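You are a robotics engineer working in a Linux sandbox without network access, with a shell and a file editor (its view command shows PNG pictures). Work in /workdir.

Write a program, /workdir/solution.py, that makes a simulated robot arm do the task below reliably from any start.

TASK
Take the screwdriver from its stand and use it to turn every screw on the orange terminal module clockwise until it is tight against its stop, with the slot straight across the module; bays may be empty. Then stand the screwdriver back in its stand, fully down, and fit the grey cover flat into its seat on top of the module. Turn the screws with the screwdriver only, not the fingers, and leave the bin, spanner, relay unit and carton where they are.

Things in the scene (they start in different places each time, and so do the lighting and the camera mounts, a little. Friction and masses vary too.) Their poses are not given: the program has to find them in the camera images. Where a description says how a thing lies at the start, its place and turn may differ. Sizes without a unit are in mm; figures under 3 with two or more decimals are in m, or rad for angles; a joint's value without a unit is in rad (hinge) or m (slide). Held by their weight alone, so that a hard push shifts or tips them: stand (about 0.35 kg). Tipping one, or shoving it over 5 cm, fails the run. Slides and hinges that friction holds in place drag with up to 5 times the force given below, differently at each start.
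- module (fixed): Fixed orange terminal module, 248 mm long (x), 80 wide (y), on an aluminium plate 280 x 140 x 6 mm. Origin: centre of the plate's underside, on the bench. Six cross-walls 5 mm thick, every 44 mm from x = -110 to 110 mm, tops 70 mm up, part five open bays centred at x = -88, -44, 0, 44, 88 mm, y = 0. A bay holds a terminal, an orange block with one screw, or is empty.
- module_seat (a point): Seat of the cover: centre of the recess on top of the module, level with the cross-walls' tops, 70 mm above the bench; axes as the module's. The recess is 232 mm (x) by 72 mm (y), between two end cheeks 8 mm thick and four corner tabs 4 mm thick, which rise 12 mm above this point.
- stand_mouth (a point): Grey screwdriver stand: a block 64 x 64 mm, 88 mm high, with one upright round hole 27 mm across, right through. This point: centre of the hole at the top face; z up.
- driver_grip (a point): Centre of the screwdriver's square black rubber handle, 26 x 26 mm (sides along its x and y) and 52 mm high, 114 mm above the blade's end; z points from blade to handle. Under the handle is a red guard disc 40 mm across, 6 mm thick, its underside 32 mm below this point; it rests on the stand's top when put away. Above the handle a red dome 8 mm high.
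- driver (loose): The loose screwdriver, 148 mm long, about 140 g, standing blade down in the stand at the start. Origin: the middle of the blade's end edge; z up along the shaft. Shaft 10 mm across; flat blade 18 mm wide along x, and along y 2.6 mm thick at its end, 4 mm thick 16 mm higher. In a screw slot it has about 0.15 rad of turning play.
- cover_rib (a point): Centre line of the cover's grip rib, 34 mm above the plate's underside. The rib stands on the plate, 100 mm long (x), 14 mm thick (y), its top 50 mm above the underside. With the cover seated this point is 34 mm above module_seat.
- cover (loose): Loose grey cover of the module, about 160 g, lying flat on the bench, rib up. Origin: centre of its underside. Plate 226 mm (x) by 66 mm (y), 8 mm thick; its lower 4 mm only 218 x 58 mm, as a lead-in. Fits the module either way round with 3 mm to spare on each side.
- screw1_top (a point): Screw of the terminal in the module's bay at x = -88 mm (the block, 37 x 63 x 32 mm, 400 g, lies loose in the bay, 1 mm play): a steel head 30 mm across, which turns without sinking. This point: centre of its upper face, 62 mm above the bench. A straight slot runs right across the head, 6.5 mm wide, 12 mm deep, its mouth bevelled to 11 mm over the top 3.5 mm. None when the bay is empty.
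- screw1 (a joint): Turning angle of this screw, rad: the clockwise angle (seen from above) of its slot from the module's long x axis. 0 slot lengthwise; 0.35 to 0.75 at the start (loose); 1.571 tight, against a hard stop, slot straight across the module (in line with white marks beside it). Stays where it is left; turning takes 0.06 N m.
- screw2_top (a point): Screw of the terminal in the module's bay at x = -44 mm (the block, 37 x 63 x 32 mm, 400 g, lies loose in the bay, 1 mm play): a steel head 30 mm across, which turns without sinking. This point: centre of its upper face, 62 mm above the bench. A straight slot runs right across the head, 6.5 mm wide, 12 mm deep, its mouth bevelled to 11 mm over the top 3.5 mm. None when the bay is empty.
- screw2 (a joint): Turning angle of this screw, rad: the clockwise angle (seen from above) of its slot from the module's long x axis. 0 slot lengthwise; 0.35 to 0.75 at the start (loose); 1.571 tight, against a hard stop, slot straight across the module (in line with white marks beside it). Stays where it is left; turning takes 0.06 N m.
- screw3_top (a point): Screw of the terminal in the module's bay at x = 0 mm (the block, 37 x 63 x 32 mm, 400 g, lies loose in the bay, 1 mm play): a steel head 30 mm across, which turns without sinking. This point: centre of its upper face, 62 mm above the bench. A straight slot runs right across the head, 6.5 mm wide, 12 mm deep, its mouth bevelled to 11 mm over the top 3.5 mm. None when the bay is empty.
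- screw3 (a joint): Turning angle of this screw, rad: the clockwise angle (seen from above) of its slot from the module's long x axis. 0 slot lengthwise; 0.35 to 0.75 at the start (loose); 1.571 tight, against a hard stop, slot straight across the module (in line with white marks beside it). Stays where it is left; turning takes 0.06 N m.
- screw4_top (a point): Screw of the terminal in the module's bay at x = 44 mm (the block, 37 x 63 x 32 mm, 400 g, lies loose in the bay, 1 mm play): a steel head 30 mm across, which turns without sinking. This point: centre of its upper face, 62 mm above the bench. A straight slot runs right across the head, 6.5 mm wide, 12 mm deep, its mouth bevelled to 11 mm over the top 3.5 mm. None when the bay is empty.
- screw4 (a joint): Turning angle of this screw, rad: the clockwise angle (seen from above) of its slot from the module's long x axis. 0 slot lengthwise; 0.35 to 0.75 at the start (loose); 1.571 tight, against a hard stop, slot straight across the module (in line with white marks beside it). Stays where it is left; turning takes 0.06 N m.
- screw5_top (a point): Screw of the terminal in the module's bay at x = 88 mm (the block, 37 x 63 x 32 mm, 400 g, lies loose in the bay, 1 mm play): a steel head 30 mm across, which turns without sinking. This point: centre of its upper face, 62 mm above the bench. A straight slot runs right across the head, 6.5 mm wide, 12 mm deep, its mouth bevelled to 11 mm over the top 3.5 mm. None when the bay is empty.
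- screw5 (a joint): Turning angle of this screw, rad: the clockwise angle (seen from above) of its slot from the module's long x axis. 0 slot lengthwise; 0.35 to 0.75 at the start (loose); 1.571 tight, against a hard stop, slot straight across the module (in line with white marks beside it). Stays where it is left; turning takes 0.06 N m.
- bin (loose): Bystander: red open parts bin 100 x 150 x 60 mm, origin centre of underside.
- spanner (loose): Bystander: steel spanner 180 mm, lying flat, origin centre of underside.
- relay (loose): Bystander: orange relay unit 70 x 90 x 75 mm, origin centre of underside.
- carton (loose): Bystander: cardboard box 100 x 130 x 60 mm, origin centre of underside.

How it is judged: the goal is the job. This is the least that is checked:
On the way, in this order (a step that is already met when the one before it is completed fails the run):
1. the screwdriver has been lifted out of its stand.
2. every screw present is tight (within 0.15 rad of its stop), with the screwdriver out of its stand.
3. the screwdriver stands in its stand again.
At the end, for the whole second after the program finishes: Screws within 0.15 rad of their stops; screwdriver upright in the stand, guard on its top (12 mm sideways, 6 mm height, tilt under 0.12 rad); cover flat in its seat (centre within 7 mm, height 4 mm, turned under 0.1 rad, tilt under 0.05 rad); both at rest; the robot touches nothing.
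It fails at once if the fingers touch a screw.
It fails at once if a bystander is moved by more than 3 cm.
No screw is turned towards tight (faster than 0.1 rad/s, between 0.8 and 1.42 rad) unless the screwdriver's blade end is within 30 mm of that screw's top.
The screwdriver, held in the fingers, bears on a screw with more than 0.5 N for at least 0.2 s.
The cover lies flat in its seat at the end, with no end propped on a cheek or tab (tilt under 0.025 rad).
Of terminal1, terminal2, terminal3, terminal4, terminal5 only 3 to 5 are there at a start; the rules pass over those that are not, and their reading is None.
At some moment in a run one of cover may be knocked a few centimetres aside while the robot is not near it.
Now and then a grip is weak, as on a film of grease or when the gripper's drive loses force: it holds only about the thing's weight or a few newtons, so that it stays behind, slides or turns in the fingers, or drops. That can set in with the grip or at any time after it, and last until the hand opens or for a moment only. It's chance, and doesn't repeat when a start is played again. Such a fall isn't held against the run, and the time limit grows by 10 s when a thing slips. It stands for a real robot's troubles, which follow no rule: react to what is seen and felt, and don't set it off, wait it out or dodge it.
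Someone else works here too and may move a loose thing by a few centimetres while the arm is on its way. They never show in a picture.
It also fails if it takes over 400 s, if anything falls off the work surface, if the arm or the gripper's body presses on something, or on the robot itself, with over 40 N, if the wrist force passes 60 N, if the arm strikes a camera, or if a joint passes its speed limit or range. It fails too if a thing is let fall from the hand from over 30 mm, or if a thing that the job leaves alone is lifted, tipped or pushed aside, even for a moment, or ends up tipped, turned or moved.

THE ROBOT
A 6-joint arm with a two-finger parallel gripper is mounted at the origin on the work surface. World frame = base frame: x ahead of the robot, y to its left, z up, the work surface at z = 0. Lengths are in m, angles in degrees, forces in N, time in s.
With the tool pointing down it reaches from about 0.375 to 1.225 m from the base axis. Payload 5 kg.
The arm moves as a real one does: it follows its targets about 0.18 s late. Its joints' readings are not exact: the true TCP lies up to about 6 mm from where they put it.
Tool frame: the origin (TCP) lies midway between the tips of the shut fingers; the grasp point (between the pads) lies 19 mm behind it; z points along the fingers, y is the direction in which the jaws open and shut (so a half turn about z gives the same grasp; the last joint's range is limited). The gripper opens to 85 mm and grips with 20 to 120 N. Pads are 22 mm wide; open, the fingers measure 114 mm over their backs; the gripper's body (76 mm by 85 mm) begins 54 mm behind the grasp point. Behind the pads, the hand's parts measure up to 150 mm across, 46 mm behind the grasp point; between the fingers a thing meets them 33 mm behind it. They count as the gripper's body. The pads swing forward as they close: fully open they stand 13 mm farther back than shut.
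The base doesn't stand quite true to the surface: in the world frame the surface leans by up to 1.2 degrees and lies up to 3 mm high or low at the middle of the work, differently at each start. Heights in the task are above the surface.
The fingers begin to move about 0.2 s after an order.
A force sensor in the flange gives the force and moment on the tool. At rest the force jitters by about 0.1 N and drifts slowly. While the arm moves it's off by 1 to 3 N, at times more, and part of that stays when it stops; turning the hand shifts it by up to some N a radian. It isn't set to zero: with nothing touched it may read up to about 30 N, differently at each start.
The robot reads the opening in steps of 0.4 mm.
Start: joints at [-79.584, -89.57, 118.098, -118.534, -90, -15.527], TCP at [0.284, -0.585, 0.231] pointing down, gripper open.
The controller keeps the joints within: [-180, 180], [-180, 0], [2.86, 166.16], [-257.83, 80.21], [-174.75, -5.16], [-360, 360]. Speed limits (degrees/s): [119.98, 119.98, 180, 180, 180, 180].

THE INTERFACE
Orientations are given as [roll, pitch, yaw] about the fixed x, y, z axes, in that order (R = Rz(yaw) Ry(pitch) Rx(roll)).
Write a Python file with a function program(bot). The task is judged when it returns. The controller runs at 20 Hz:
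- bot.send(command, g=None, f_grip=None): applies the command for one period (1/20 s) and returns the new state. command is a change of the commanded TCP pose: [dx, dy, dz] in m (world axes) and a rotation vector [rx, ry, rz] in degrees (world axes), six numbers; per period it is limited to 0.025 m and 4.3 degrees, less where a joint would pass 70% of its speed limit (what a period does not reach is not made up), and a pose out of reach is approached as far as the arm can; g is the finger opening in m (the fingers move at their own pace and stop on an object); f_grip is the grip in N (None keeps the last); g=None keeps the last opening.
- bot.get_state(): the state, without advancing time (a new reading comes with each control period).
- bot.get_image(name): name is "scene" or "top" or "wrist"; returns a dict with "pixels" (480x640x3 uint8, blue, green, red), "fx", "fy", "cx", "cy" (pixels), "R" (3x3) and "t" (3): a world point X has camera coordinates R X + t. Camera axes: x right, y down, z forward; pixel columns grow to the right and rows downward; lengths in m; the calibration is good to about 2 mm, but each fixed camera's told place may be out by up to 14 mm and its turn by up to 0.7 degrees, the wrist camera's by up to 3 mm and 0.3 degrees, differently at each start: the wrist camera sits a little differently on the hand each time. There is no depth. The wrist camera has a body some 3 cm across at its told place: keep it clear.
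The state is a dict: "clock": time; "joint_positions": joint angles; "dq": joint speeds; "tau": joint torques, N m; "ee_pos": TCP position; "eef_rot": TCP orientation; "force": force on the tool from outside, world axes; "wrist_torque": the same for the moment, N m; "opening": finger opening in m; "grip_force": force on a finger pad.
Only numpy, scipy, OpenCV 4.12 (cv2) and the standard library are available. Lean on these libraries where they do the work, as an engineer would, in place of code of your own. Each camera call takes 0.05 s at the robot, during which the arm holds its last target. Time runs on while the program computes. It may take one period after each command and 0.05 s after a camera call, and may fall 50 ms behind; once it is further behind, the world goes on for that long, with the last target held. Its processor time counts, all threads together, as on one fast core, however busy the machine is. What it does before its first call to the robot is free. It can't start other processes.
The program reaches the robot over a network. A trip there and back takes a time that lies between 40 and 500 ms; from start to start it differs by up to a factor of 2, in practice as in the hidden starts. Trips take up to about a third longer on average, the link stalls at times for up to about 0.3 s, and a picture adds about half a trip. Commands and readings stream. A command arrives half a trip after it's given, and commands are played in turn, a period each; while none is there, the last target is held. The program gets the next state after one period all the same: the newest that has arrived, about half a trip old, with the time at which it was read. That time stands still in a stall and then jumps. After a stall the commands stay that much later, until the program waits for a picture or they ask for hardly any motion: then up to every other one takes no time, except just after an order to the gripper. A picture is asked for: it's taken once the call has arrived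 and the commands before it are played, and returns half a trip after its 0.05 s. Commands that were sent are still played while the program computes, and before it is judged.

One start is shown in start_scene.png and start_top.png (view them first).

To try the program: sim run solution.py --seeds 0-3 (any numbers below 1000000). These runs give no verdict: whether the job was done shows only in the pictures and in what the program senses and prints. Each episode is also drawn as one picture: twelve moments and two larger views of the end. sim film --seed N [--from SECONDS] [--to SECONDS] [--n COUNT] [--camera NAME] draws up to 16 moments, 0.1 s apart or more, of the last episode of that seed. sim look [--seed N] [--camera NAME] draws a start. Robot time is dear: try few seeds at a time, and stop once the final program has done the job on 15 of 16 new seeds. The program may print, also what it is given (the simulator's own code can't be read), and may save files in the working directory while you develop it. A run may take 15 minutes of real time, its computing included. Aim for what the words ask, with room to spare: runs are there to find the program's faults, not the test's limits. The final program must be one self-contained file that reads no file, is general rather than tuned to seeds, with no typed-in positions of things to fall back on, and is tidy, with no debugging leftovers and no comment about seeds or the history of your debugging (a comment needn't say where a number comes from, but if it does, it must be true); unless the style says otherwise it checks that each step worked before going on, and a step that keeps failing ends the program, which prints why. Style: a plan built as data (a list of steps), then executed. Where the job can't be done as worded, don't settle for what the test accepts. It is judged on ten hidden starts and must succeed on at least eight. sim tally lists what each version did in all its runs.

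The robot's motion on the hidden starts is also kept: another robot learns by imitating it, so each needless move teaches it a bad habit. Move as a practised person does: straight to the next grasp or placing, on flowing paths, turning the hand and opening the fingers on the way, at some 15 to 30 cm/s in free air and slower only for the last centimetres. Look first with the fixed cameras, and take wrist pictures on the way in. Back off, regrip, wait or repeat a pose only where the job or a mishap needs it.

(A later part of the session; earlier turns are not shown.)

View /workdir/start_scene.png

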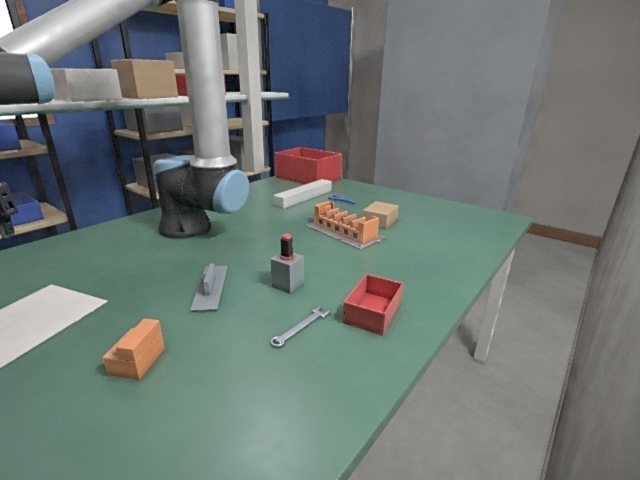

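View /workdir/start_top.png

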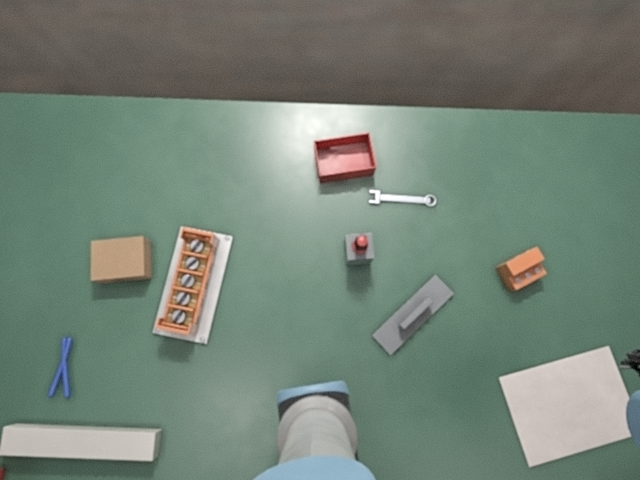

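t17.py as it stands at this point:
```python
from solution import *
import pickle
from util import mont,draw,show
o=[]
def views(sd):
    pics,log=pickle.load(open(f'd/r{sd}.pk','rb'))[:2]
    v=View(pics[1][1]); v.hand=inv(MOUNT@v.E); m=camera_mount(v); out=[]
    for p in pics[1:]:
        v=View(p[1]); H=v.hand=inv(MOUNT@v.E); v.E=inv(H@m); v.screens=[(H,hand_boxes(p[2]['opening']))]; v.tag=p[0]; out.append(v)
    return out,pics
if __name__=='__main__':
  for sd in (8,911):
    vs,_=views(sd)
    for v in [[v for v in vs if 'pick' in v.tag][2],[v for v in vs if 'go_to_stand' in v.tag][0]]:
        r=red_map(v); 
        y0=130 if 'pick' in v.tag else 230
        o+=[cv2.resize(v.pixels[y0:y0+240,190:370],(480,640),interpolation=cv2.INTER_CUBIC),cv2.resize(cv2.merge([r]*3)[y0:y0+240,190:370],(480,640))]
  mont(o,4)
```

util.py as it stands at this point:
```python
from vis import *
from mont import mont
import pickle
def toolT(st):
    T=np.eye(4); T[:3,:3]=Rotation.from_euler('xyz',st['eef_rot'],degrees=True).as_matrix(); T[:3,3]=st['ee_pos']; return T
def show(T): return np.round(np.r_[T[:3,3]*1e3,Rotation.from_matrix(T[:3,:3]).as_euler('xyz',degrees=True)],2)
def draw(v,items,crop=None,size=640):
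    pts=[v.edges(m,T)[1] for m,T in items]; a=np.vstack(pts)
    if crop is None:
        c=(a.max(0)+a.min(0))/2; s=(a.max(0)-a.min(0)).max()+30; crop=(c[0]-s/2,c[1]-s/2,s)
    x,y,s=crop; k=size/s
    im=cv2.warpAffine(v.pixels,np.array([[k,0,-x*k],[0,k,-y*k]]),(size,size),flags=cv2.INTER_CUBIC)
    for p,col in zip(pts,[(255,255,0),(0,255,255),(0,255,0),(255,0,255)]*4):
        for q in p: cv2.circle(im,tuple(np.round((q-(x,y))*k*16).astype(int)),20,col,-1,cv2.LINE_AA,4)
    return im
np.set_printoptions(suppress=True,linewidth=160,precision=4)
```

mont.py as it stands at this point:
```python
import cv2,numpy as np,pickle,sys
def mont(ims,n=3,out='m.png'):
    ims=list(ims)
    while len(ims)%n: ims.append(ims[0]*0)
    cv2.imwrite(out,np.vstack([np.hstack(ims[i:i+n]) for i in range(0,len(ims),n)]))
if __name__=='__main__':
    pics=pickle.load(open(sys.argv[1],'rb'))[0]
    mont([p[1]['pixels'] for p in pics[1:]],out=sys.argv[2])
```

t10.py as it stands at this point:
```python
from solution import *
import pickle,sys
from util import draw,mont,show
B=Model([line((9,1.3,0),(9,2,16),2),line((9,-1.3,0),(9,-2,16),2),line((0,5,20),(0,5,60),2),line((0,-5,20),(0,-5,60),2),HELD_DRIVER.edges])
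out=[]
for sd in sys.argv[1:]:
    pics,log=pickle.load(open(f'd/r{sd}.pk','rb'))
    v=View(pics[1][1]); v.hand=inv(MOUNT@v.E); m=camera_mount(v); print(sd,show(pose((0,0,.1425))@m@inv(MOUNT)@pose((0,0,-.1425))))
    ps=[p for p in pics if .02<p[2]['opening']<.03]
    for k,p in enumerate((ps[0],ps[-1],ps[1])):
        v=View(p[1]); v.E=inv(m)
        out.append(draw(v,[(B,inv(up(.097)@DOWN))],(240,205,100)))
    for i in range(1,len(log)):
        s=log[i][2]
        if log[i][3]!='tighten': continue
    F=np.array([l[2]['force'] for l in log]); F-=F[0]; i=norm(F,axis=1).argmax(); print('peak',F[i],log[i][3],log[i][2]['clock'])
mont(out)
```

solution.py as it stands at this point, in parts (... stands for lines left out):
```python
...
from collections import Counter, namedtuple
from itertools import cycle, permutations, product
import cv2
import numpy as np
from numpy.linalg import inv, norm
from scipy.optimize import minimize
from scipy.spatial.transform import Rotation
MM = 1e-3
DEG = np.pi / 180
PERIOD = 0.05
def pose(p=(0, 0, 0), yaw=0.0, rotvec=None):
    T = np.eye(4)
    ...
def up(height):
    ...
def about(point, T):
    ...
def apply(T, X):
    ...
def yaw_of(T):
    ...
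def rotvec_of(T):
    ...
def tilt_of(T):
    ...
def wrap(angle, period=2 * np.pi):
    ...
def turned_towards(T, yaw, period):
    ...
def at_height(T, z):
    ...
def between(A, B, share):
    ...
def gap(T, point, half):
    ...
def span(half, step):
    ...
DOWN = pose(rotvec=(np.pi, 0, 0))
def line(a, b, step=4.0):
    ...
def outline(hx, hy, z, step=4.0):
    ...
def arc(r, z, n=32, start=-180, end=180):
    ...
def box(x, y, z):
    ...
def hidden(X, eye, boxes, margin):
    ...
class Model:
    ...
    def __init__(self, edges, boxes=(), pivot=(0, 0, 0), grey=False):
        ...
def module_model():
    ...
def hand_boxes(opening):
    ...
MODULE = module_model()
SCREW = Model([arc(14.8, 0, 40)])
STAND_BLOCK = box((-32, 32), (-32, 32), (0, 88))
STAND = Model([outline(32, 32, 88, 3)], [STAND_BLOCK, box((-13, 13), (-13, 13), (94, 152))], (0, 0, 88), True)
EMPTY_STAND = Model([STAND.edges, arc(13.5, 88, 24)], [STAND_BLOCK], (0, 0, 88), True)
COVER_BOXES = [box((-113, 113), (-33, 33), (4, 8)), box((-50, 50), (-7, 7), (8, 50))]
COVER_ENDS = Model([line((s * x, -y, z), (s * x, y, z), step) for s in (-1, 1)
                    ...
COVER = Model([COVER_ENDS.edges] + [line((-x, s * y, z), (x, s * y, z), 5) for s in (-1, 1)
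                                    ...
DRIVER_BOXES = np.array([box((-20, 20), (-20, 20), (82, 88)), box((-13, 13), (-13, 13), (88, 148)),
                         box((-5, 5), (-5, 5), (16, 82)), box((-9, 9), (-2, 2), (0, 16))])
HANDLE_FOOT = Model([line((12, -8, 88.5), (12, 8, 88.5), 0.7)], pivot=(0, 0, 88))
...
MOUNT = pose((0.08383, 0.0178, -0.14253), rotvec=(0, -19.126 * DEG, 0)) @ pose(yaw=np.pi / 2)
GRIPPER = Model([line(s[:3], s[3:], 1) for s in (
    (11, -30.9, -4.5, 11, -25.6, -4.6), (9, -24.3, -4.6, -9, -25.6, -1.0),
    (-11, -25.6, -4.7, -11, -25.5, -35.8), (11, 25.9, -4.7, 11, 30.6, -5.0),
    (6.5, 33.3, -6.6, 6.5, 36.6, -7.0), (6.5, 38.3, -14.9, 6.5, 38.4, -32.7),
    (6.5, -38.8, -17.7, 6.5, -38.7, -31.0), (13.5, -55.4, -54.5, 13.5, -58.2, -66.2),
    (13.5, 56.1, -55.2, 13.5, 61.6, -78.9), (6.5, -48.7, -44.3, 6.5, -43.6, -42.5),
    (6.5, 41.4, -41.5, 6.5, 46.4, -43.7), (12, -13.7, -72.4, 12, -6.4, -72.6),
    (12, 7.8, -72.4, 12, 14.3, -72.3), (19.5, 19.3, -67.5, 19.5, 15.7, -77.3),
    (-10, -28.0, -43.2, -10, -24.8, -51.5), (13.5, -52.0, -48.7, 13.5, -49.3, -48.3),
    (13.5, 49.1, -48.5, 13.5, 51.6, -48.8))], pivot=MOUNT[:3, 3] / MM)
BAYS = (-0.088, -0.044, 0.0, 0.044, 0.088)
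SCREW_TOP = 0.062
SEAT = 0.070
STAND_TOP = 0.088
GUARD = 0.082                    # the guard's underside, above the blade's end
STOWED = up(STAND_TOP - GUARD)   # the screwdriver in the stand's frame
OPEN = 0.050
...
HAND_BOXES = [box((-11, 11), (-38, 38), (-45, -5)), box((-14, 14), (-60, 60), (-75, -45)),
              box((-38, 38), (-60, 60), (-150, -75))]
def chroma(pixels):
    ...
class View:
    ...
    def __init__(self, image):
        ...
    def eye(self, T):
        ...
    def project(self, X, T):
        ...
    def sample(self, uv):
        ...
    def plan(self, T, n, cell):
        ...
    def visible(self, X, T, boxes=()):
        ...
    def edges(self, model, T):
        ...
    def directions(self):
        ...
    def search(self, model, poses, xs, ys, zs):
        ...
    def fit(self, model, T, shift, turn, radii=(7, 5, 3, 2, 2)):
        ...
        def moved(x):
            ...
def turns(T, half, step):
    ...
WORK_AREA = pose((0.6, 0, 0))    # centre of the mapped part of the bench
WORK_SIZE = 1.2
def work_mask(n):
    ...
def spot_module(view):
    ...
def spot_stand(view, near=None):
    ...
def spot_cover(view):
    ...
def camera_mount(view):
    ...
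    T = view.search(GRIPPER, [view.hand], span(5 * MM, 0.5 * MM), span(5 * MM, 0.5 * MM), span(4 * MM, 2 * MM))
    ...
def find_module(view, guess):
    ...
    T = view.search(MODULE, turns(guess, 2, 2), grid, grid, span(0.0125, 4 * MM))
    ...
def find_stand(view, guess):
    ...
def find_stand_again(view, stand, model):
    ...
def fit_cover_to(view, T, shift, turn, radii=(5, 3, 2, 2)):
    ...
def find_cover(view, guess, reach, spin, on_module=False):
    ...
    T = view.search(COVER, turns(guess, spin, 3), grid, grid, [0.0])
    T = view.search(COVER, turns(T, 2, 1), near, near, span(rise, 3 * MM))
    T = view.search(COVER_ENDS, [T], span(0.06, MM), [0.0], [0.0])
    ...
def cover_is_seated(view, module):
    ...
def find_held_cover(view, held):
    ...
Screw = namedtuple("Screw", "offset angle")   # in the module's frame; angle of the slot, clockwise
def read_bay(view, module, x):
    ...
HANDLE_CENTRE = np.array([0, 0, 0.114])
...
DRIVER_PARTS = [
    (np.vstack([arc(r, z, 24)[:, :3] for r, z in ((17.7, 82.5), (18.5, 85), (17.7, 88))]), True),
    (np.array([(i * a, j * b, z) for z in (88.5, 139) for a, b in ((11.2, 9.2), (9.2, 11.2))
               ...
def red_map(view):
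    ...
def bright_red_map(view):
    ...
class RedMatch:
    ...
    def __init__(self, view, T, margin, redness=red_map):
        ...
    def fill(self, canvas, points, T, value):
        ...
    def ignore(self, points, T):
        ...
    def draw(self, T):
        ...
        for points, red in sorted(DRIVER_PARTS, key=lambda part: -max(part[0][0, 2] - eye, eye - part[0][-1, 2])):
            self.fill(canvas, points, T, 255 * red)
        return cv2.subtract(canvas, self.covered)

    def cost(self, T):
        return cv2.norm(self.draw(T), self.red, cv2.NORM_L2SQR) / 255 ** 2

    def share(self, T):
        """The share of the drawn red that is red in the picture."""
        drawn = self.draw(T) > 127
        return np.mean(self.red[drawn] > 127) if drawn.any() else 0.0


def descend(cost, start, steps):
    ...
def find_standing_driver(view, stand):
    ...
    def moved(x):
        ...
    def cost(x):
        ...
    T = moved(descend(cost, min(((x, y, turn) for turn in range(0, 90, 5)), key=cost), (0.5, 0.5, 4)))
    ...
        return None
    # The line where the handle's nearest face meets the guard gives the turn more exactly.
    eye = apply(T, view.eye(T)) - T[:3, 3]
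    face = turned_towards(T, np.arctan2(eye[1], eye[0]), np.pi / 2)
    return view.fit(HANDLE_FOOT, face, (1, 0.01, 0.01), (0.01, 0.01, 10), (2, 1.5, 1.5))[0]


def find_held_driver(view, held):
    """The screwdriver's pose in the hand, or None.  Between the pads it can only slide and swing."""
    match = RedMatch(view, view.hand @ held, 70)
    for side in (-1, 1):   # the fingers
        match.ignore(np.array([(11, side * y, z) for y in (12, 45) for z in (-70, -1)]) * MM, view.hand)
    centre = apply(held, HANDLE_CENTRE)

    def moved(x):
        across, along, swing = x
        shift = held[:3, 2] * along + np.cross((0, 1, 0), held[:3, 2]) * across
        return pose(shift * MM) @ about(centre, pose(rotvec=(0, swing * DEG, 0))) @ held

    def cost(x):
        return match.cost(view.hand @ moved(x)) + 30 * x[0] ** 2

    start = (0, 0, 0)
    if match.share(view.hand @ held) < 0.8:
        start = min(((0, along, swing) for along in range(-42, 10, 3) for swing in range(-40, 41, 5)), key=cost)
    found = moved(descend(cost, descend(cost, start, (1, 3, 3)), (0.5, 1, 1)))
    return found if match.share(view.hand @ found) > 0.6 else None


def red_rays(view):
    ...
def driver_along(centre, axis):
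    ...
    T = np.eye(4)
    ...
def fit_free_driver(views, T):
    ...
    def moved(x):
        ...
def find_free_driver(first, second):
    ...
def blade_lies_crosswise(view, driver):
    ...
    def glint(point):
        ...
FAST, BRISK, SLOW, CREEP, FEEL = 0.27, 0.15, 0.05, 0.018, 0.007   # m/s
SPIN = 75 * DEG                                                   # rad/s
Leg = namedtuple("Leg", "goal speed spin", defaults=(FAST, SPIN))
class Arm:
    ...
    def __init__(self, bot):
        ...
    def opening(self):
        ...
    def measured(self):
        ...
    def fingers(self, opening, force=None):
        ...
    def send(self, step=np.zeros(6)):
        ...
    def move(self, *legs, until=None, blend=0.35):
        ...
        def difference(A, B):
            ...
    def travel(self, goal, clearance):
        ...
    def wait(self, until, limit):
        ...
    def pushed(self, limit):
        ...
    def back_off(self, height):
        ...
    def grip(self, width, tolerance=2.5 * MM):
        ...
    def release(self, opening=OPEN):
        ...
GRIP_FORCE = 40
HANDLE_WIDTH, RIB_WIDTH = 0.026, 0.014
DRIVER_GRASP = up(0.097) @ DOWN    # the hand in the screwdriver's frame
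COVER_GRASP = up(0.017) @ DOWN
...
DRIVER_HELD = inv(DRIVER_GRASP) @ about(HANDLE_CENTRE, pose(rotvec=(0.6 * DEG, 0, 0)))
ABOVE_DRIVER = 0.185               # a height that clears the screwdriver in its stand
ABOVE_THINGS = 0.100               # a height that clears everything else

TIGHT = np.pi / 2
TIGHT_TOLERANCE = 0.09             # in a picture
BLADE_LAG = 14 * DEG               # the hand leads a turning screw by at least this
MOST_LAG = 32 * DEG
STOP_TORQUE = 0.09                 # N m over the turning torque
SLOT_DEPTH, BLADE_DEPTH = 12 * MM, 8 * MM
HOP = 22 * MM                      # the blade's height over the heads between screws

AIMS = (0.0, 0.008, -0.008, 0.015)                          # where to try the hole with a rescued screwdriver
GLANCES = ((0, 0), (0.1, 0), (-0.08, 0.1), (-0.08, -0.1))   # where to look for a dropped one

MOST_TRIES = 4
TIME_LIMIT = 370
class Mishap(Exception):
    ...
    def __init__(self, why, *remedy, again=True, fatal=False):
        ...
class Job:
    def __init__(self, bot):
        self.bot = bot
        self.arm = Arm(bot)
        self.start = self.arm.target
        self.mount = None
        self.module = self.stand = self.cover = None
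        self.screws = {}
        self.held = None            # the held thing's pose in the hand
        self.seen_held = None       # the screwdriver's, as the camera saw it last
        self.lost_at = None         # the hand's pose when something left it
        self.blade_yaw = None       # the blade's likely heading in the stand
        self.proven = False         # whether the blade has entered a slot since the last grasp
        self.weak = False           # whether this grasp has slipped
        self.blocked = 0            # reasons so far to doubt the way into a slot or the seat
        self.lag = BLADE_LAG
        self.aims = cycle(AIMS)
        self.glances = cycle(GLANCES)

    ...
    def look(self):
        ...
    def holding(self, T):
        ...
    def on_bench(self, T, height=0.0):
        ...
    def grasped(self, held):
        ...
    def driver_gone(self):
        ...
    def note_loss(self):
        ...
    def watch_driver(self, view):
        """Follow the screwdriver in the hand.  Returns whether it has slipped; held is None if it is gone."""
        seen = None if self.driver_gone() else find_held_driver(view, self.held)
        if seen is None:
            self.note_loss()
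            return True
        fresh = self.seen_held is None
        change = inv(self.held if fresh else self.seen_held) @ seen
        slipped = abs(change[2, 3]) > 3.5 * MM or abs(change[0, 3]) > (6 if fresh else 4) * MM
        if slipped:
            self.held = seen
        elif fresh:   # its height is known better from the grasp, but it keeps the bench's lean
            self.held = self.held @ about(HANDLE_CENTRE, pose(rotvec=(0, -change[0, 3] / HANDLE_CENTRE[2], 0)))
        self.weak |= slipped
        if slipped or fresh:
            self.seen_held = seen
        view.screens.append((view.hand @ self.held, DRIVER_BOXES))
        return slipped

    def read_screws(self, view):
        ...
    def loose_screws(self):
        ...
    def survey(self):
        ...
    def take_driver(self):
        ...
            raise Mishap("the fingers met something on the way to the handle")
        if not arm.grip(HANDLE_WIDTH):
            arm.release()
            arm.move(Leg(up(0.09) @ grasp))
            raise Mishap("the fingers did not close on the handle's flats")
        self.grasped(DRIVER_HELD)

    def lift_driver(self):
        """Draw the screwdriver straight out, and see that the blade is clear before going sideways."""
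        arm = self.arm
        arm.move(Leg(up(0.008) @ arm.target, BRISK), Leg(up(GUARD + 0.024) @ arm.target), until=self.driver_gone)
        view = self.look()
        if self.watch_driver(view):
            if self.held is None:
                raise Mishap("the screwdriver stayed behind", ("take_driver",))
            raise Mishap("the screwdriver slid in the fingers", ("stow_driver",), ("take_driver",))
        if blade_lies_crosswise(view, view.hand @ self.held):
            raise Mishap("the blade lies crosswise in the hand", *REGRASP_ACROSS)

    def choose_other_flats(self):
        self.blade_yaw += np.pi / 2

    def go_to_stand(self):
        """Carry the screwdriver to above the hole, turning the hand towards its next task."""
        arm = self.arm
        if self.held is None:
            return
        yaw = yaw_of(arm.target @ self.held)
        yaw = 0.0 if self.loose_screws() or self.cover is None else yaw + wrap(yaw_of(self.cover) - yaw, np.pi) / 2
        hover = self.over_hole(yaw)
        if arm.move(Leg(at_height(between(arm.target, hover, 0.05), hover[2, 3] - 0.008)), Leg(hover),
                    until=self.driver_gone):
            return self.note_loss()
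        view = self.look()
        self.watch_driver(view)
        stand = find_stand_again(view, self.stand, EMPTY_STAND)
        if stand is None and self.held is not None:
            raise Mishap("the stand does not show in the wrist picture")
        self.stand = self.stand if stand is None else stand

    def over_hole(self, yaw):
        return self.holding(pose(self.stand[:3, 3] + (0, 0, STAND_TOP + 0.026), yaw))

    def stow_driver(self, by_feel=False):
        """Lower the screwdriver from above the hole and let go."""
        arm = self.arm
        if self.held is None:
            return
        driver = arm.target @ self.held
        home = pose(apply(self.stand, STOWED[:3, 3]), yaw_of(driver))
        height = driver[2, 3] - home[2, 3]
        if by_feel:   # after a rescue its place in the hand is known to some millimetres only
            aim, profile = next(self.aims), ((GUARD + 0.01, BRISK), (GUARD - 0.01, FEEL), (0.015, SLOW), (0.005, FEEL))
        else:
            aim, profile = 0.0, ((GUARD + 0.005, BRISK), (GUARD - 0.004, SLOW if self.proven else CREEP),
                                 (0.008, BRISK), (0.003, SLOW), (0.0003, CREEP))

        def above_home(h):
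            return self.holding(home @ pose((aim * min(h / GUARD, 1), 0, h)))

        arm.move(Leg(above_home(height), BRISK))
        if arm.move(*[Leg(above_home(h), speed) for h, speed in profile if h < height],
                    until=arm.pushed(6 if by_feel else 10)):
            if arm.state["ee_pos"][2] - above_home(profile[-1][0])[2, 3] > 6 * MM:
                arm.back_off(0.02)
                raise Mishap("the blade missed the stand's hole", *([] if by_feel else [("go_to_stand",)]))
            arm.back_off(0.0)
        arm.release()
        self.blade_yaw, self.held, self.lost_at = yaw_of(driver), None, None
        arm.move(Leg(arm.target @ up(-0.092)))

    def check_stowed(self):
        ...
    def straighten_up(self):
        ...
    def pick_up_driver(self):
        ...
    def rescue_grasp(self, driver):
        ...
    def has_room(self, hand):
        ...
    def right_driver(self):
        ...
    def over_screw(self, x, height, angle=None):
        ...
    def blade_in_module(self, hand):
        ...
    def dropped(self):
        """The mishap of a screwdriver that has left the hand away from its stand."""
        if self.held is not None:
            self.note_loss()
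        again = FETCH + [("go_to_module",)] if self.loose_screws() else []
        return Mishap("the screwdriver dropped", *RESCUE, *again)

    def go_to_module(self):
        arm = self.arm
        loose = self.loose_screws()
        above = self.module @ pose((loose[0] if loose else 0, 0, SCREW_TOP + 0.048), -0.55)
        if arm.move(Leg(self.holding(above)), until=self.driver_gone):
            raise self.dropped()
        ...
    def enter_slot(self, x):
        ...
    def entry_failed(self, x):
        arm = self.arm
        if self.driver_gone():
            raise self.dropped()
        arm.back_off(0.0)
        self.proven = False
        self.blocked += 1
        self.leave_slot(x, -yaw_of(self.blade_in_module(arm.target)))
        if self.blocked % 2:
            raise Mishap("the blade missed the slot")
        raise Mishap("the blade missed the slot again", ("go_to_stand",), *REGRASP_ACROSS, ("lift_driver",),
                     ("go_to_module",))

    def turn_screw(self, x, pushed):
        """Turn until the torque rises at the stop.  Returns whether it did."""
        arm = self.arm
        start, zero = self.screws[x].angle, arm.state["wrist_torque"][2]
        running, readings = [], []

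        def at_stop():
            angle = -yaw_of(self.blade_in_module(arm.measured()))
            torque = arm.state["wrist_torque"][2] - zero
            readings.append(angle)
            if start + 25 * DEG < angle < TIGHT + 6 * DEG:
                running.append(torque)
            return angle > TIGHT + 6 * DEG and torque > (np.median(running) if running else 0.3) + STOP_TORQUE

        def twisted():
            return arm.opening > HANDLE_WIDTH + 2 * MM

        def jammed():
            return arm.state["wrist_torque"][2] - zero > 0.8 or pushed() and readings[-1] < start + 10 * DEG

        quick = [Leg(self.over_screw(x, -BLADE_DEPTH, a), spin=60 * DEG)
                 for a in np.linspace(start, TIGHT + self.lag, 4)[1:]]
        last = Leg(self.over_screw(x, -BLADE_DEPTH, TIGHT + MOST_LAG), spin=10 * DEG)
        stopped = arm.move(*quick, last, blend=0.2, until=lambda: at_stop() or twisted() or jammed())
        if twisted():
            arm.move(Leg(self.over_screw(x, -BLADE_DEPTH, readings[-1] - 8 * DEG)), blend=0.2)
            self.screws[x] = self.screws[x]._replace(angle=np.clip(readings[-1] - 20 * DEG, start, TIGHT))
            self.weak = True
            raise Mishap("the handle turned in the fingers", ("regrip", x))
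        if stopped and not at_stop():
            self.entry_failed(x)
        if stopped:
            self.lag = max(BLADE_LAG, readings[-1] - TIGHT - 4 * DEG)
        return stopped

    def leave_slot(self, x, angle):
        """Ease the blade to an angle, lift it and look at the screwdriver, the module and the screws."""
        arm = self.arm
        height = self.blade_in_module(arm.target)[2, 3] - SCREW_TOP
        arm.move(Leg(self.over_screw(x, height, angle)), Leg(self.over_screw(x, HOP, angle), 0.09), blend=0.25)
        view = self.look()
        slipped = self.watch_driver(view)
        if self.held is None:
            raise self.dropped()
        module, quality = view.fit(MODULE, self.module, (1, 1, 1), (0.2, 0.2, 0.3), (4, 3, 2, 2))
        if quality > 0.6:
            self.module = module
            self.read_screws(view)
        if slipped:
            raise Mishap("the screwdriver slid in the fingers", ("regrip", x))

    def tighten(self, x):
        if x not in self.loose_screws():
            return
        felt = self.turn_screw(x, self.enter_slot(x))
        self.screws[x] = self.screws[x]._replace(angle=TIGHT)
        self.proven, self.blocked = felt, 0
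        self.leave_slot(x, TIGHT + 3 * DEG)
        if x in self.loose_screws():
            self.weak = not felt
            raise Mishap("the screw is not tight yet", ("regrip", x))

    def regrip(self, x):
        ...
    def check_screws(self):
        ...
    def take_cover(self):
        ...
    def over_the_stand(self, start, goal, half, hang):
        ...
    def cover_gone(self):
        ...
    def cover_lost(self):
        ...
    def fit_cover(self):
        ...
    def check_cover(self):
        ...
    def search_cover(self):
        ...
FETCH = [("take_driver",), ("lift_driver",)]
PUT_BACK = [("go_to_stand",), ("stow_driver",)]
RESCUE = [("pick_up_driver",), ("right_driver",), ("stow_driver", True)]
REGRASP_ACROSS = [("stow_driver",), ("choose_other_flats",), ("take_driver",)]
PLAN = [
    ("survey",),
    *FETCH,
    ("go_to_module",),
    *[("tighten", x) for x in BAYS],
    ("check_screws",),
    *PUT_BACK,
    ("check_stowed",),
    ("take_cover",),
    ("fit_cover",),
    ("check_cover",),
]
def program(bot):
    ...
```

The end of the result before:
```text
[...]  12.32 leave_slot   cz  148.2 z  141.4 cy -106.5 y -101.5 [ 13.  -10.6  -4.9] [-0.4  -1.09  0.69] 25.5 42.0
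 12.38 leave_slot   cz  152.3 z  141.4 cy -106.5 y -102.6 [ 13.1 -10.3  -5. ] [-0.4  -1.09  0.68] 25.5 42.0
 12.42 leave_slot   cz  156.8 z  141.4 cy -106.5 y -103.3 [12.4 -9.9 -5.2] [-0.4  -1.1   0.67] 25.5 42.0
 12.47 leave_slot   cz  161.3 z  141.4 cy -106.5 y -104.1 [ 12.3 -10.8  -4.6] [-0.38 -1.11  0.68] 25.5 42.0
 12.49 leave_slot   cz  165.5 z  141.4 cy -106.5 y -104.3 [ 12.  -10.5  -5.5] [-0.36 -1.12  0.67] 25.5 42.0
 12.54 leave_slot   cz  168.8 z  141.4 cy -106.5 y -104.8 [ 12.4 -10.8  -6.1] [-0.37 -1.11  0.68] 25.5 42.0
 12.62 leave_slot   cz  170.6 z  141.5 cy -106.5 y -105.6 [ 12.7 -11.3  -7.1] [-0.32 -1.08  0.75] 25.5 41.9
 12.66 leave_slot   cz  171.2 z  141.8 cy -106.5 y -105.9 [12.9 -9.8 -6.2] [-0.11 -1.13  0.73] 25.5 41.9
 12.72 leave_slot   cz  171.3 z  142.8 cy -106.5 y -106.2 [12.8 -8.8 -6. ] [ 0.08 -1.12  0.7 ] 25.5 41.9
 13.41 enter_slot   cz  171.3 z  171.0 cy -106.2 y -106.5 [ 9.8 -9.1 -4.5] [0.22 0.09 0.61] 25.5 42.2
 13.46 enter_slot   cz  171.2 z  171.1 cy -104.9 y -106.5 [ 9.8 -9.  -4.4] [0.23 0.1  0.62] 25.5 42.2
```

```bash
cd /workdir && cat > t20.py <<'E'
from solution import *
from t17 import views
from util import mont
o=[]
vs,_=views(100)
for v in [v for v in vs if v.tag.split(':')[1] in('lift_driver','go_to_module','leave_slot','go_to_stand')]:
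    h=find_held_driver(v,DRIVER_HELD); T=v.hand@h
    m=RedMatch(v,T,30); d=m.draw(T); hh,w=d.shape; x,y=m.corner
    s=480/max(hh,w)
    for im in (v.pixels[y:y+hh,x:x+w],cv2.merge([d,d,m.red]),cv2.merge([d,d,RedMatch(v,T,30,bright_red_map).red])):
        c=np.zeros((480,300,3),np.uint8); r=cv2.resize(im,None,fx=s,fy=s,interpolation=cv2.INTER_CUBIC)[:480,:300]; c[:r.shape[0],:r.shape[1]]=r; o.append(c)
mont(o[:6]+o[-6:],6)
E
python3 t20.py; cp m.png m2.png
cat > t21.py <<'E'
import pickle,numpy as np,cv2
from scipy.spatial.transform import Rotation
from util import mont
o=[]
for sd in (0,1,2,3,4,5,6,8,9,10,11,12,13,100,101):
    log=pickle.load(open(f'd/r{sd}.pk','rb'))[1]
    im=np.full((300,400,3),255,np.uint8); seg=[];cur=[]
    for c,g,st,n in log:
        if n=='turn_screw': cur.append((-st['eef_rot'][2],st['wrist_torque'][2]))
        elif cur: seg.append(np.array(cur)); cur=[]
    for k,s in enumerate(seg[:5]):
        p=np.c_[(s[:,0]-s[0,0])*4+10,200-(s[:,1]-s[0,1])*200].astype(np.int32)
        cv2.polylines(im,[p],False,[(255,0,0),(0,150,0),(0,0,255),(0,0,0),(200,0,200)][k],1)
    cv2.line(im,(0,200),(400,200),(180,180,180)); cv2.line(im,(0,180),(400,180),(220,220,220)); cv2.putText(im,str(sd),(10,20),0,.6,(0,0,0)); o.append(im)
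mont(o,5)
E
python3 t21.py
```

View /workdir/m2.png

View /workdir/m.png

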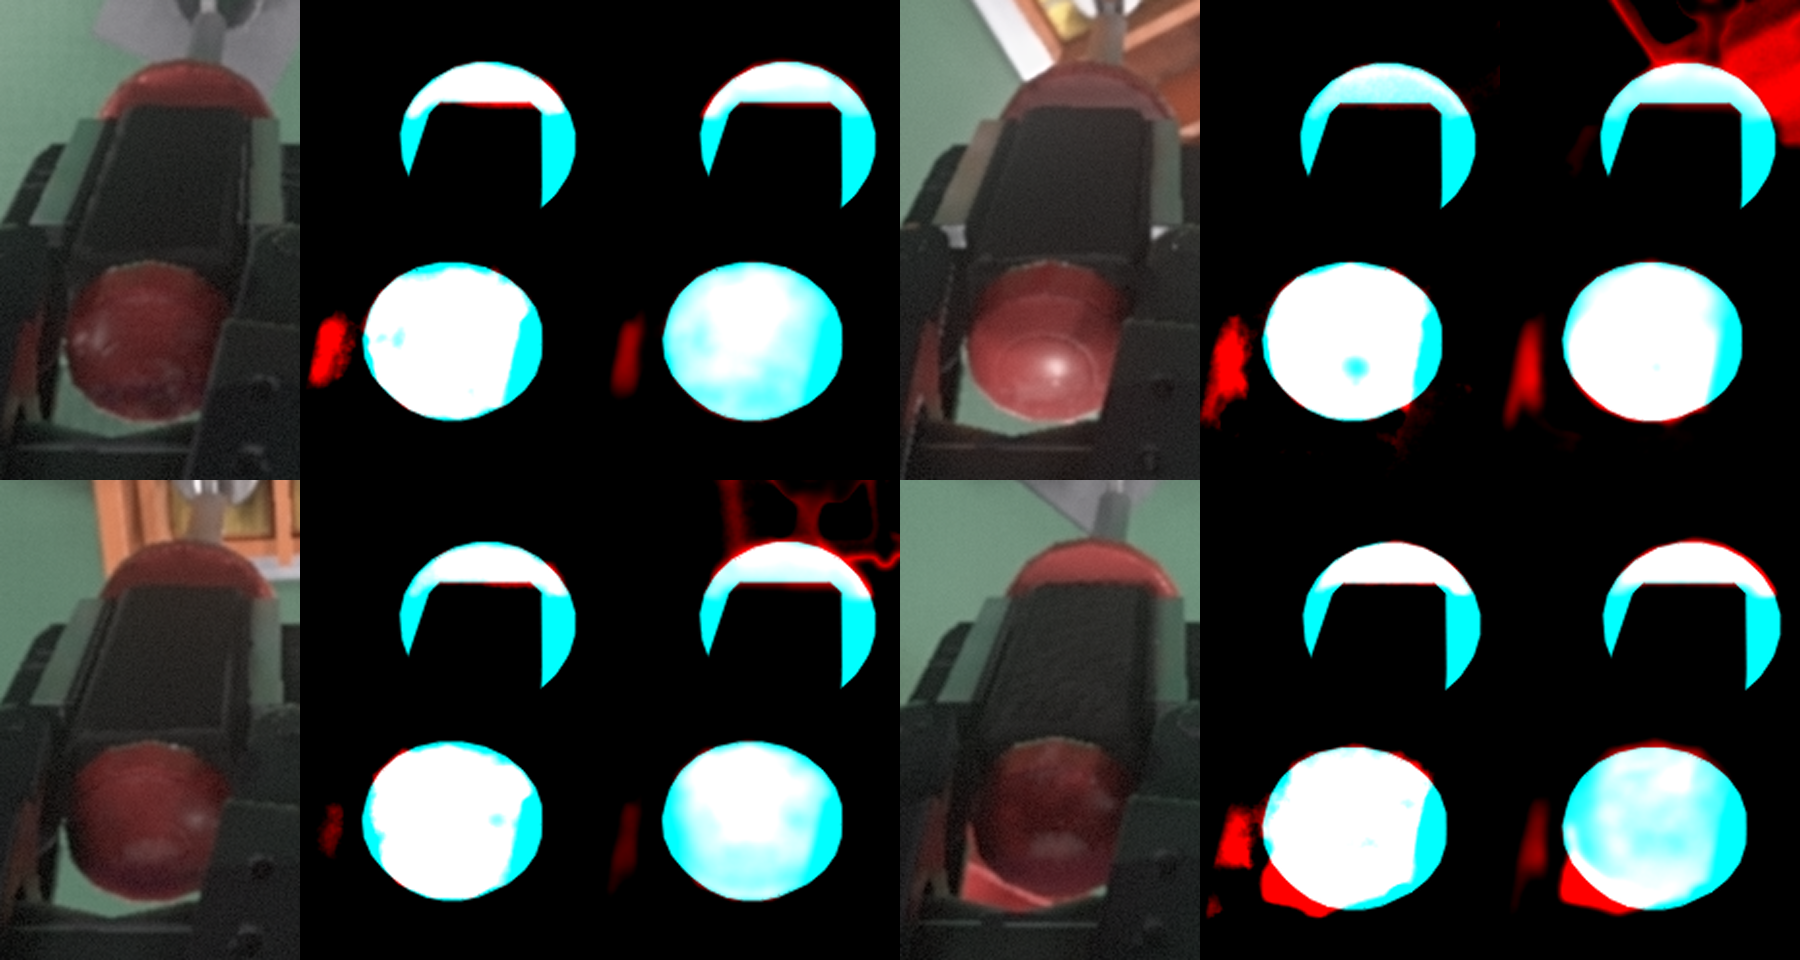

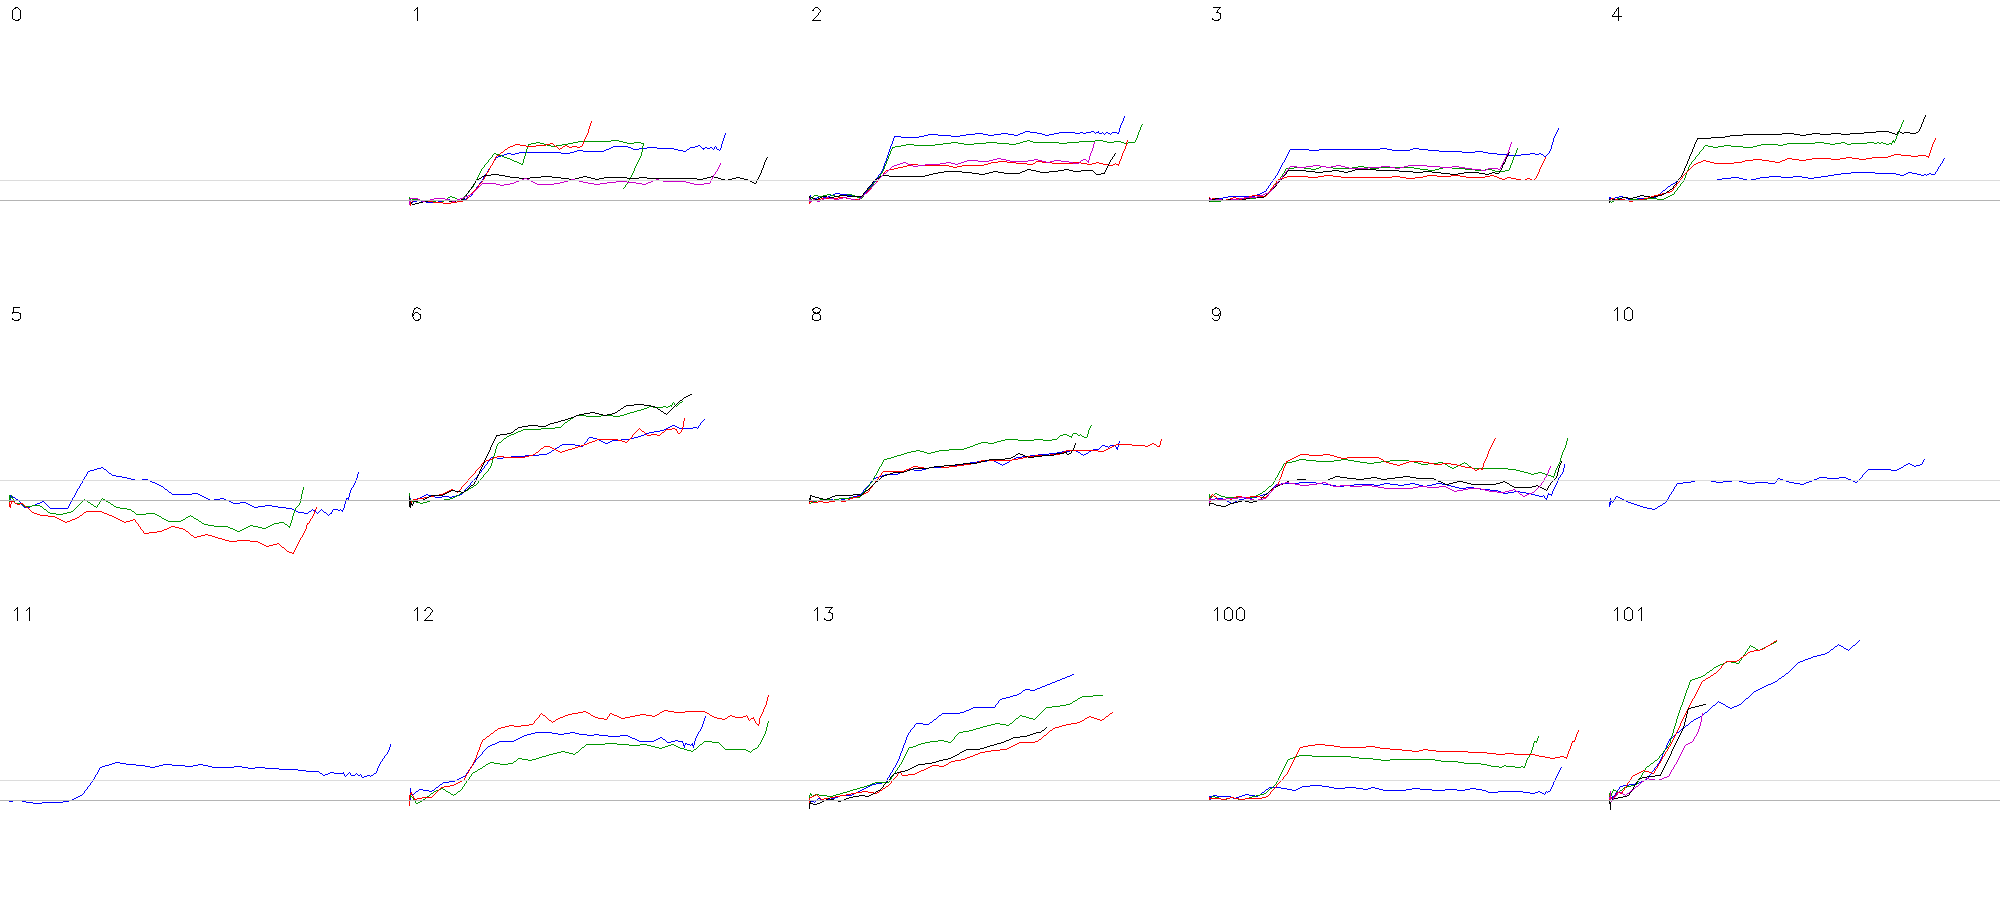

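```bash
cd /workdir && cat > t22.py <<'E'
from solution import *
from t17 import views
def miss(m,T): return cv2.norm(cv2.subtract(m.draw(T),m.red),cv2.NORM_L2SQR)/255**2
for sd in (1,2,3,4,5,6,9,12,13,100,101):
    vs,_=views(sd); prev=None; out=[]
    for v in [v for v in vs if v.tag.split(':')[1] in('lift_driver','go_to_module','leave_slot','go_to_stand')]:
        h=find_held_driver(v,DRIVER_HELD)
        if h is None: prev=None; continue
        if prev is None or 'lift' in v.tag: prev=h; continue
        m=RedMatch(v,v.hand@h,70)
        for side in (-1, 1): m.ignore(np.array([(11, side * y, z) for y in (12, 45) for z in (-70, -1)]) * MM, v.hand)
        c=inv(prev)@h; b=miss(m,v.hand@h)
        alt=[h@up(.004),h@up(-.004),h@about(HANDLE_CENTRE,pose(rotvec=(0,2*DEG,0))),h@about(HANDLE_CENTRE,pose(rotvec=(0,-2*DEG,0)))]
        out.append(f"({c[0,3]/MM:.1f},{c[2,3]/MM:.1f}) {miss(m,v.hand@prev)-b:.0f} {[round(miss(m,v.hand@a)-b) for a in alt]}")
    print(sd,*out,sep='\n   ')
E
python3 t22.py
```

```text
1
   (1.4,-0.1) 32 [923, 591, 177, 136]
   (1.4,-0.6) 47 [935, 569, 171, 133]
   (3.9,-0.9) 134 [913, 619, 172, 123]
   (4.1,-1.4) 182 [917, 576, 150, 112]
   (4.0,-1.6) 196 [903, 589, 158, 101]
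   (3.8,-1.5) 178 [895, 579, 162, 85]
   (3.9,-1.3) 154 [898, 586, 161, 116]
   (5.0,-0.4) 112 [610, 581, 135, 118]
2
   (-2.3,-4.9) 881 [791, 569, 152, 145]
   (-0.8,-1.3) 138 [934, 636, 198, 115]
   (-1.3,0.6) -5 [1040, 651, 190, 143]
   (-1.2,0.5) -11 [1027, 619, 176, 136]
   (-1.6,0.2) -7 [966, 622, 180, 109]
   (-1.7,-0.0) 8 [961, 611, 175, 102]
   (-0.9,0.0) 8 [953, 647, 171, 129]
   (-0.9,0.6) -5 [920, 613, 166, 107]
3
   (-0.7,-0.9) 52 [939, 546, 140, 126]
   (-1.5,-0.4) 103 [1004, 614, 200, 118]
   (-1.4,-0.5) 104 [1019, 602, 193, 124]
   (-0.7,-0.6) 105 [994, 667, 191, 169]
   (-1.4,-0.5) 108 [1018, 634, 198, 136]
   (-1.7,0.3) 113 [775, 664, 209, 125]
   (-2.1,-0.3) 116 [999, 672, 194, 137]
4
   (-0.2,0.3) -4 [860, 501, 177, 114]
   (0.5,0.5) 16 [861, 550, 193, 129]
   (0.4,0.5) -0 [834, 528, 175, 107]
   (0.7,0.4) 8 [824, 505, 175, 97]
   (0.7,-0.1) 30 [832, 496, 172, 81]
   (-1.0,0.2) 11 [895, 523, 185, 127]
5
   (-0.3,1.2) -27 [859, 507, 173, 102]
   (-0.7,2.1) -9 [947, 538, 176, 128]
   (0.2,2.2) 17 [909, 573, 192, 102]
   (-0.0,1.9) -6 [766, 552, 174, 135]
   (-0.9,2.3) -16 [960, 492, 158, 117]
6
   (-0.1,-0.3) 4 [995, 560, 168, 112]
   (1.4,-1.8) 201 [946, 585, 188, 131]
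   (1.4,-1.9) 231 [948, 561, 151, 136]
   (0.9,-2.0) 257 [908, 577, 156, 118]
   (0.1,-2.1) 329 [900, 557, 158, 113]
   (0.3,-1.6) 279 [941, 591, 180, 146]
9
   (-0.4,0.6) -19 [1059, 613, 211, 173]
   (-0.7,0.7) -12 [1046, 659, 209, 164]
   (-0.3,0.6) -16 [1022, 652, 212, 150]
   (0.3,0.5) -17 [1024, 672, 198, 173]
   (0.6,0.1) 9 [1027, 676, 187, 168]
   (0.4,-0.2) 10 [1003, 703, 229, 150]
   (-0.0,-0.2) 9 [1029, 648, 196, 162]
12
   (-1.4,1.6) -25 [968, 568, 188, 147]
   (-1.2,2.4) -23 [992, 619, 196, 122]
   (-1.1,2.8) -24 [973, 603, 189, 106]
   (-0.5,2.2) -18 [971, 664, 196, 158]
   (-1.2,2.6) 3 [985, 558, 190, 101]
13
   (-0.1,0.4) 9 [1044, 651, 189, 190]
   (-0.1,1.3) 5 [1056, 711, 217, 196]
   (-0.2,1.2) 5 [1070, 692, 213, 198]
   (-1.0,1.4) -7 [1074, 658, 233, 162]
   (-0.9,2.5) -20 [824, 602, 201, 135]
   (-0.9,1.2) 12 [1087, 645, 222, 172]
100
   (0.3,0.9) -35 [1038, 656, 223, 138]
   (0.3,0.5) -26 [1038, 520, 159, 142]
   (-0.0,0.1) -10 [1008, 566, 206, 98]
   (-0.2,0.3) -28 [1003, 558, 185, 118]
   (1.3,4.0) -0 [881, 544, 149, 132]
101
   (0.0,-0.1) 5 [957, 607, 169, 112]
   (0.1,-1.5) 623 [924, 614, 197, 137]
   (0.3,-1.7) 612 [887, 595, 196, 121]
   (-0.8,-3.0) 630 [916, 669, 200, 136]
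   (-0.5,-0.3) 12 [926, 648, 198, 93]
   (-0.1,1.6) 14 [958, 599, 211, 92]
   (0.0,1.7) 13 [979, 600, 204, 99]
   (0.0,1.7) 15 [972, 608, 216, 95]
   (0.4,0.1) 2 [996, 621, 179, 110]
```

```bash
cd /workdir && python3 - <<'E'
def rep(a,b):
    global s
    assert s.count(a)==1,a
    s=s.replace(a,b)
s=open('a_sil.py').read()
rep('''    def share(self, T):''','''    def missing(self, T):
        """How many of the drawn red pixels are not red in the picture."""
        return cv2.norm(cv2.subtract(self.draw(T), self.red), cv2.NORM_L2SQR) / 255 ** 2

    def share(self, T):''')
rep('''def find_held_driver(view, held):
    """The screwdriver's pose in the hand, or None.  Between the pads it can only slide and swing."""
    match = RedMatch(view, view.hand @ held, 70)
    for side in (-1, 1):   # the fingers
        match.ignore(np.array([(11, side * y, z) for y in (12, 45) for z in (-70, -1)]) * MM, view.hand)
''','''def match_in_hand(view, held):
    match = RedMatch(view, view.hand @ held, 70)
    for side in (-1, 1):   # the fingers
        match.ignore(np.array([(11, side * y, z) for y in (12, 45) for z in (-70, -1)]) * MM, view.hand)
    return match


def has_left(view, before, seen):
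    """Whether red is missing where the held screwdriver was.  A red thing behind it can only add red."""
    match = match_in_hand(view, before)
    return match.missing(view.hand @ before) > match.missing(view.hand @ seen) + 60


def find_held_driver(view, held):
    """The screwdriver's pose in the hand, or None.  Between the pads it can only slide and swing."""
    match = match_in_hand(view, held)
''')
open('a_sil.py','w').write(s)
s=open('a_job.py').read()
rep('''        change = inv(self.held if fresh else self.seen_held) @ seen
        slipped = abs(change[2, 3]) > 3.5 * MM or abs(change[0, 3]) > (6 if fresh else 4) * MM
        if slipped:
            self.held = seen
''','''        before = self.held if fresh else self.seen_held
        change = inv(before) @ seen
        shifted = abs(change[2, 3]) > 3.5 * MM or abs(change[0, 3]) > (6 if fresh else 4) * MM
        slipped = shifted and has_left(view, before, seen)
        if slipped:
            self.held, self.proven = seen, False
''')
rep('''        if by_feel:   # after a rescue its place in the hand is known to some millimetres only
            aim, profile = next(self.aims), ((GUARD + 0.01, BRISK), (GUARD - 0.01, FEEL), (0.015, SLOW), (0.005, FEEL))
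        else:
            aim, profile = 0.0, ((GUARD + 0.005, BRISK), (GUARD - 0.004, SLOW if self.proven else CREEP),
                                 (0.008, BRISK), (0.003, SLOW), (0.0003, CREEP))
''','''        aim = next(self.aims) if rescued else 0.0
        by_feel = rescued or self.weak   # its place in the hand is known to some millimetres only
        if by_feel:
            profile = ((GUARD + 0.008, BRISK), (GUARD - 0.008, FEEL), (0.012, SLOW), (0.004, FEEL))
        else:
            profile = ((GUARD + 0.005, BRISK), (GUARD - 0.004, SLOW if self.proven else CREEP),
                       (0.009, BRISK), (0.004, SLOW), (0.001, CREEP))
''')
rep("def stow_driver(self, by_feel=False):","def stow_driver(self, rescued=False):")
rep('''*([] if by_feel else [("go_to_stand",)])''','''*([] if rescued else [("go_to_stand",)])''')
a=s.index("    def turn_screw(self"); b=s.index("    def leave_slot(")
s=s[:a]+'''    def turn_screw(self, x, pushed):
        """Turn until the torque rises at the stop.  Returns whether it did."""
        arm = self.arm
        start, zero = self.screws[x].angle, arm.state["wrist_torque"][2]
        angles, torques = [], []
        felt = False

        def twisted():
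            return arm.opening > HANDLE_WIDTH + 2 * MM

        def halt():
            nonlocal felt
            angle, torque = -yaw_of(self.blade_in_module(arm.measured())), arm.state["wrist_torque"][2] - zero
            angles.append(angle)
            torques.append(torque)
            felt = angle > TIGHT + 6 * DEG and torque > self.running_torque(start, angles, torques) + STOP_TORQUE
            jammed = torque > 0.7 + MOST_DRIFT * (angle - start) or pushed() and angle < start + 10 * DEG
            return felt or jammed or twisted()

        quick = [Leg(self.over_screw(x, -BLADE_DEPTH, a), spin=60 * DEG)
                 for a in np.linspace(start, TIGHT + self.lag, 4)[1:]]
        last = Leg(self.over_screw(x, -BLADE_DEPTH, TIGHT + MOST_LAG), spin=10 * DEG)
        halted = arm.move(*quick, last, blend=0.2, until=halt)
        if twisted():
            arm.move(Leg(self.over_screw(x, -BLADE_DEPTH, angles[-1] - 8 * DEG)), blend=0.2)
            self.screws[x] = self.screws[x]._replace(angle=np.clip(angles[-1] - 20 * DEG, start, TIGHT))
            self.weak = True
            raise Mishap("the handle turned in the fingers", ("regrip", x))
        if halted and not felt:
            self.entry_failed(x)
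        if felt:
            self.lag = max(BLADE_LAG, angles[-1] - TIGHT - 4 * DEG)
        return felt

    def running_torque(self, start, angles, torques):
        """What the sensor would read now if the screw still ran free.  Its zero drifts as the hand turns."""
        angles, torques, now = np.array(angles), np.array(torques), angles[-1]
        running = (angles > max(start + 24 * DEG, now - 35 * DEG)) & (angles < now - 4 * DEG)
        if not running.any():
            return MOST_FRICTION + self.drift * (now - start)
        if np.ptp(angles[running]) > 12 * DEG:
            self.drift = np.polyfit(angles[running], torques[running], 1)[0]
        return np.median(torques[running] + self.drift * (now - angles[running]))

'''+s[b:]
rep('''STOP_TORQUE = 0.09                 # N m over the turning torque
''','''MOST_FRICTION = 0.3                # N m
STOP_TORQUE = 0.09                 # N m over the turning torque
MOST_DRIFT = 0.9                   # N m per rad, of the torque sensor's zero
''')
rep('''        self.lag = BLADE_LAG
''','''        self.lag = BLADE_LAG
        self.drift = 0.0            # of the torque sensor's zero, N m per rad
''')
open('a_job.py','w').write(s)
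E
cat a_head.py a_sil.py a_job.py > solution.py
cat > t21.py <<'E'
import pickle,numpy as np
from solution import *
class J: drift=0.
for sd in (1,2,3,4,5,6,8,9,11,12,13,100,101):
    log=pickle.load(open(f'd/r{sd}.pk','rb'))[1]
    seg=[];cur=[]
    for c,g,st,n in log:
        if n=='turn_screw': cur.append((-st['eef_rot'][2]*DEG,st['wrist_torque'][2]))
        elif cur: seg.append(np.array(cur)); cur=[]
    j=J(); out=[]
    for s in seg:
        s=s-s[0]; r=np.array([s[i,1]-Job.running_torque(j,0,s[:i+1,0],s[:i+1,1]) for i in range(len(s))])
        m=(s[:,0]>50*DEG)&(s[:,0]<s[-1,0]-3.5*DEG)
        out.append(f"{r[m].max() if m.any() else 0:.2f}/{r[-1]:.2f}")
    print(sd,*out,round(j.drift,2))
E
python3 t21.py
```

```text
1 0.02/0.07 0.00/-0.27 0.00/0.13 0.01/0.11 0.02/0.09 0.01/0.11 -0.01
2 0.01/0.08 0.01/0.09 0.01/0.12 0.01/0.09 -0.00/0.10 -0.01
3 0.01/0.13 0.01/0.11 0.01/0.11 0.01/0.11 0.01/0.13 -0.02
4 0.01/0.07 -0.00/0.11 0.01/0.08 0.01/0.08 0.02
5 0.03/0.21 0.06/0.20 0.06/0.22 -0.17
6 0.03/0.02 0.02/0.01 0.03/0.05 0.01/0.05 0.1
8 0.02/0.02 0.01/0.04 0.02/0.01 0.02/0.04 0.12
9 0.01/0.17 0.01/0.19 0.02/0.15 0.02/0.14 0.02/0.14 -0.07
11 0.02/0.17 -0.09
12 0.01/0.14 0.03/0.15 0.02/0.12 -0.06
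13 0.01/0.02 0.01/-0.01 0.04/-0.01 0.01/0.01 0.33
100 0.01/0.13 0.01/0.16 0.01/0.14 -0.06
101 0.03/-0.05 0.00/-0.04 0.00/-0.02 0.00/-0.11 0.00/-0.14 0.69
```

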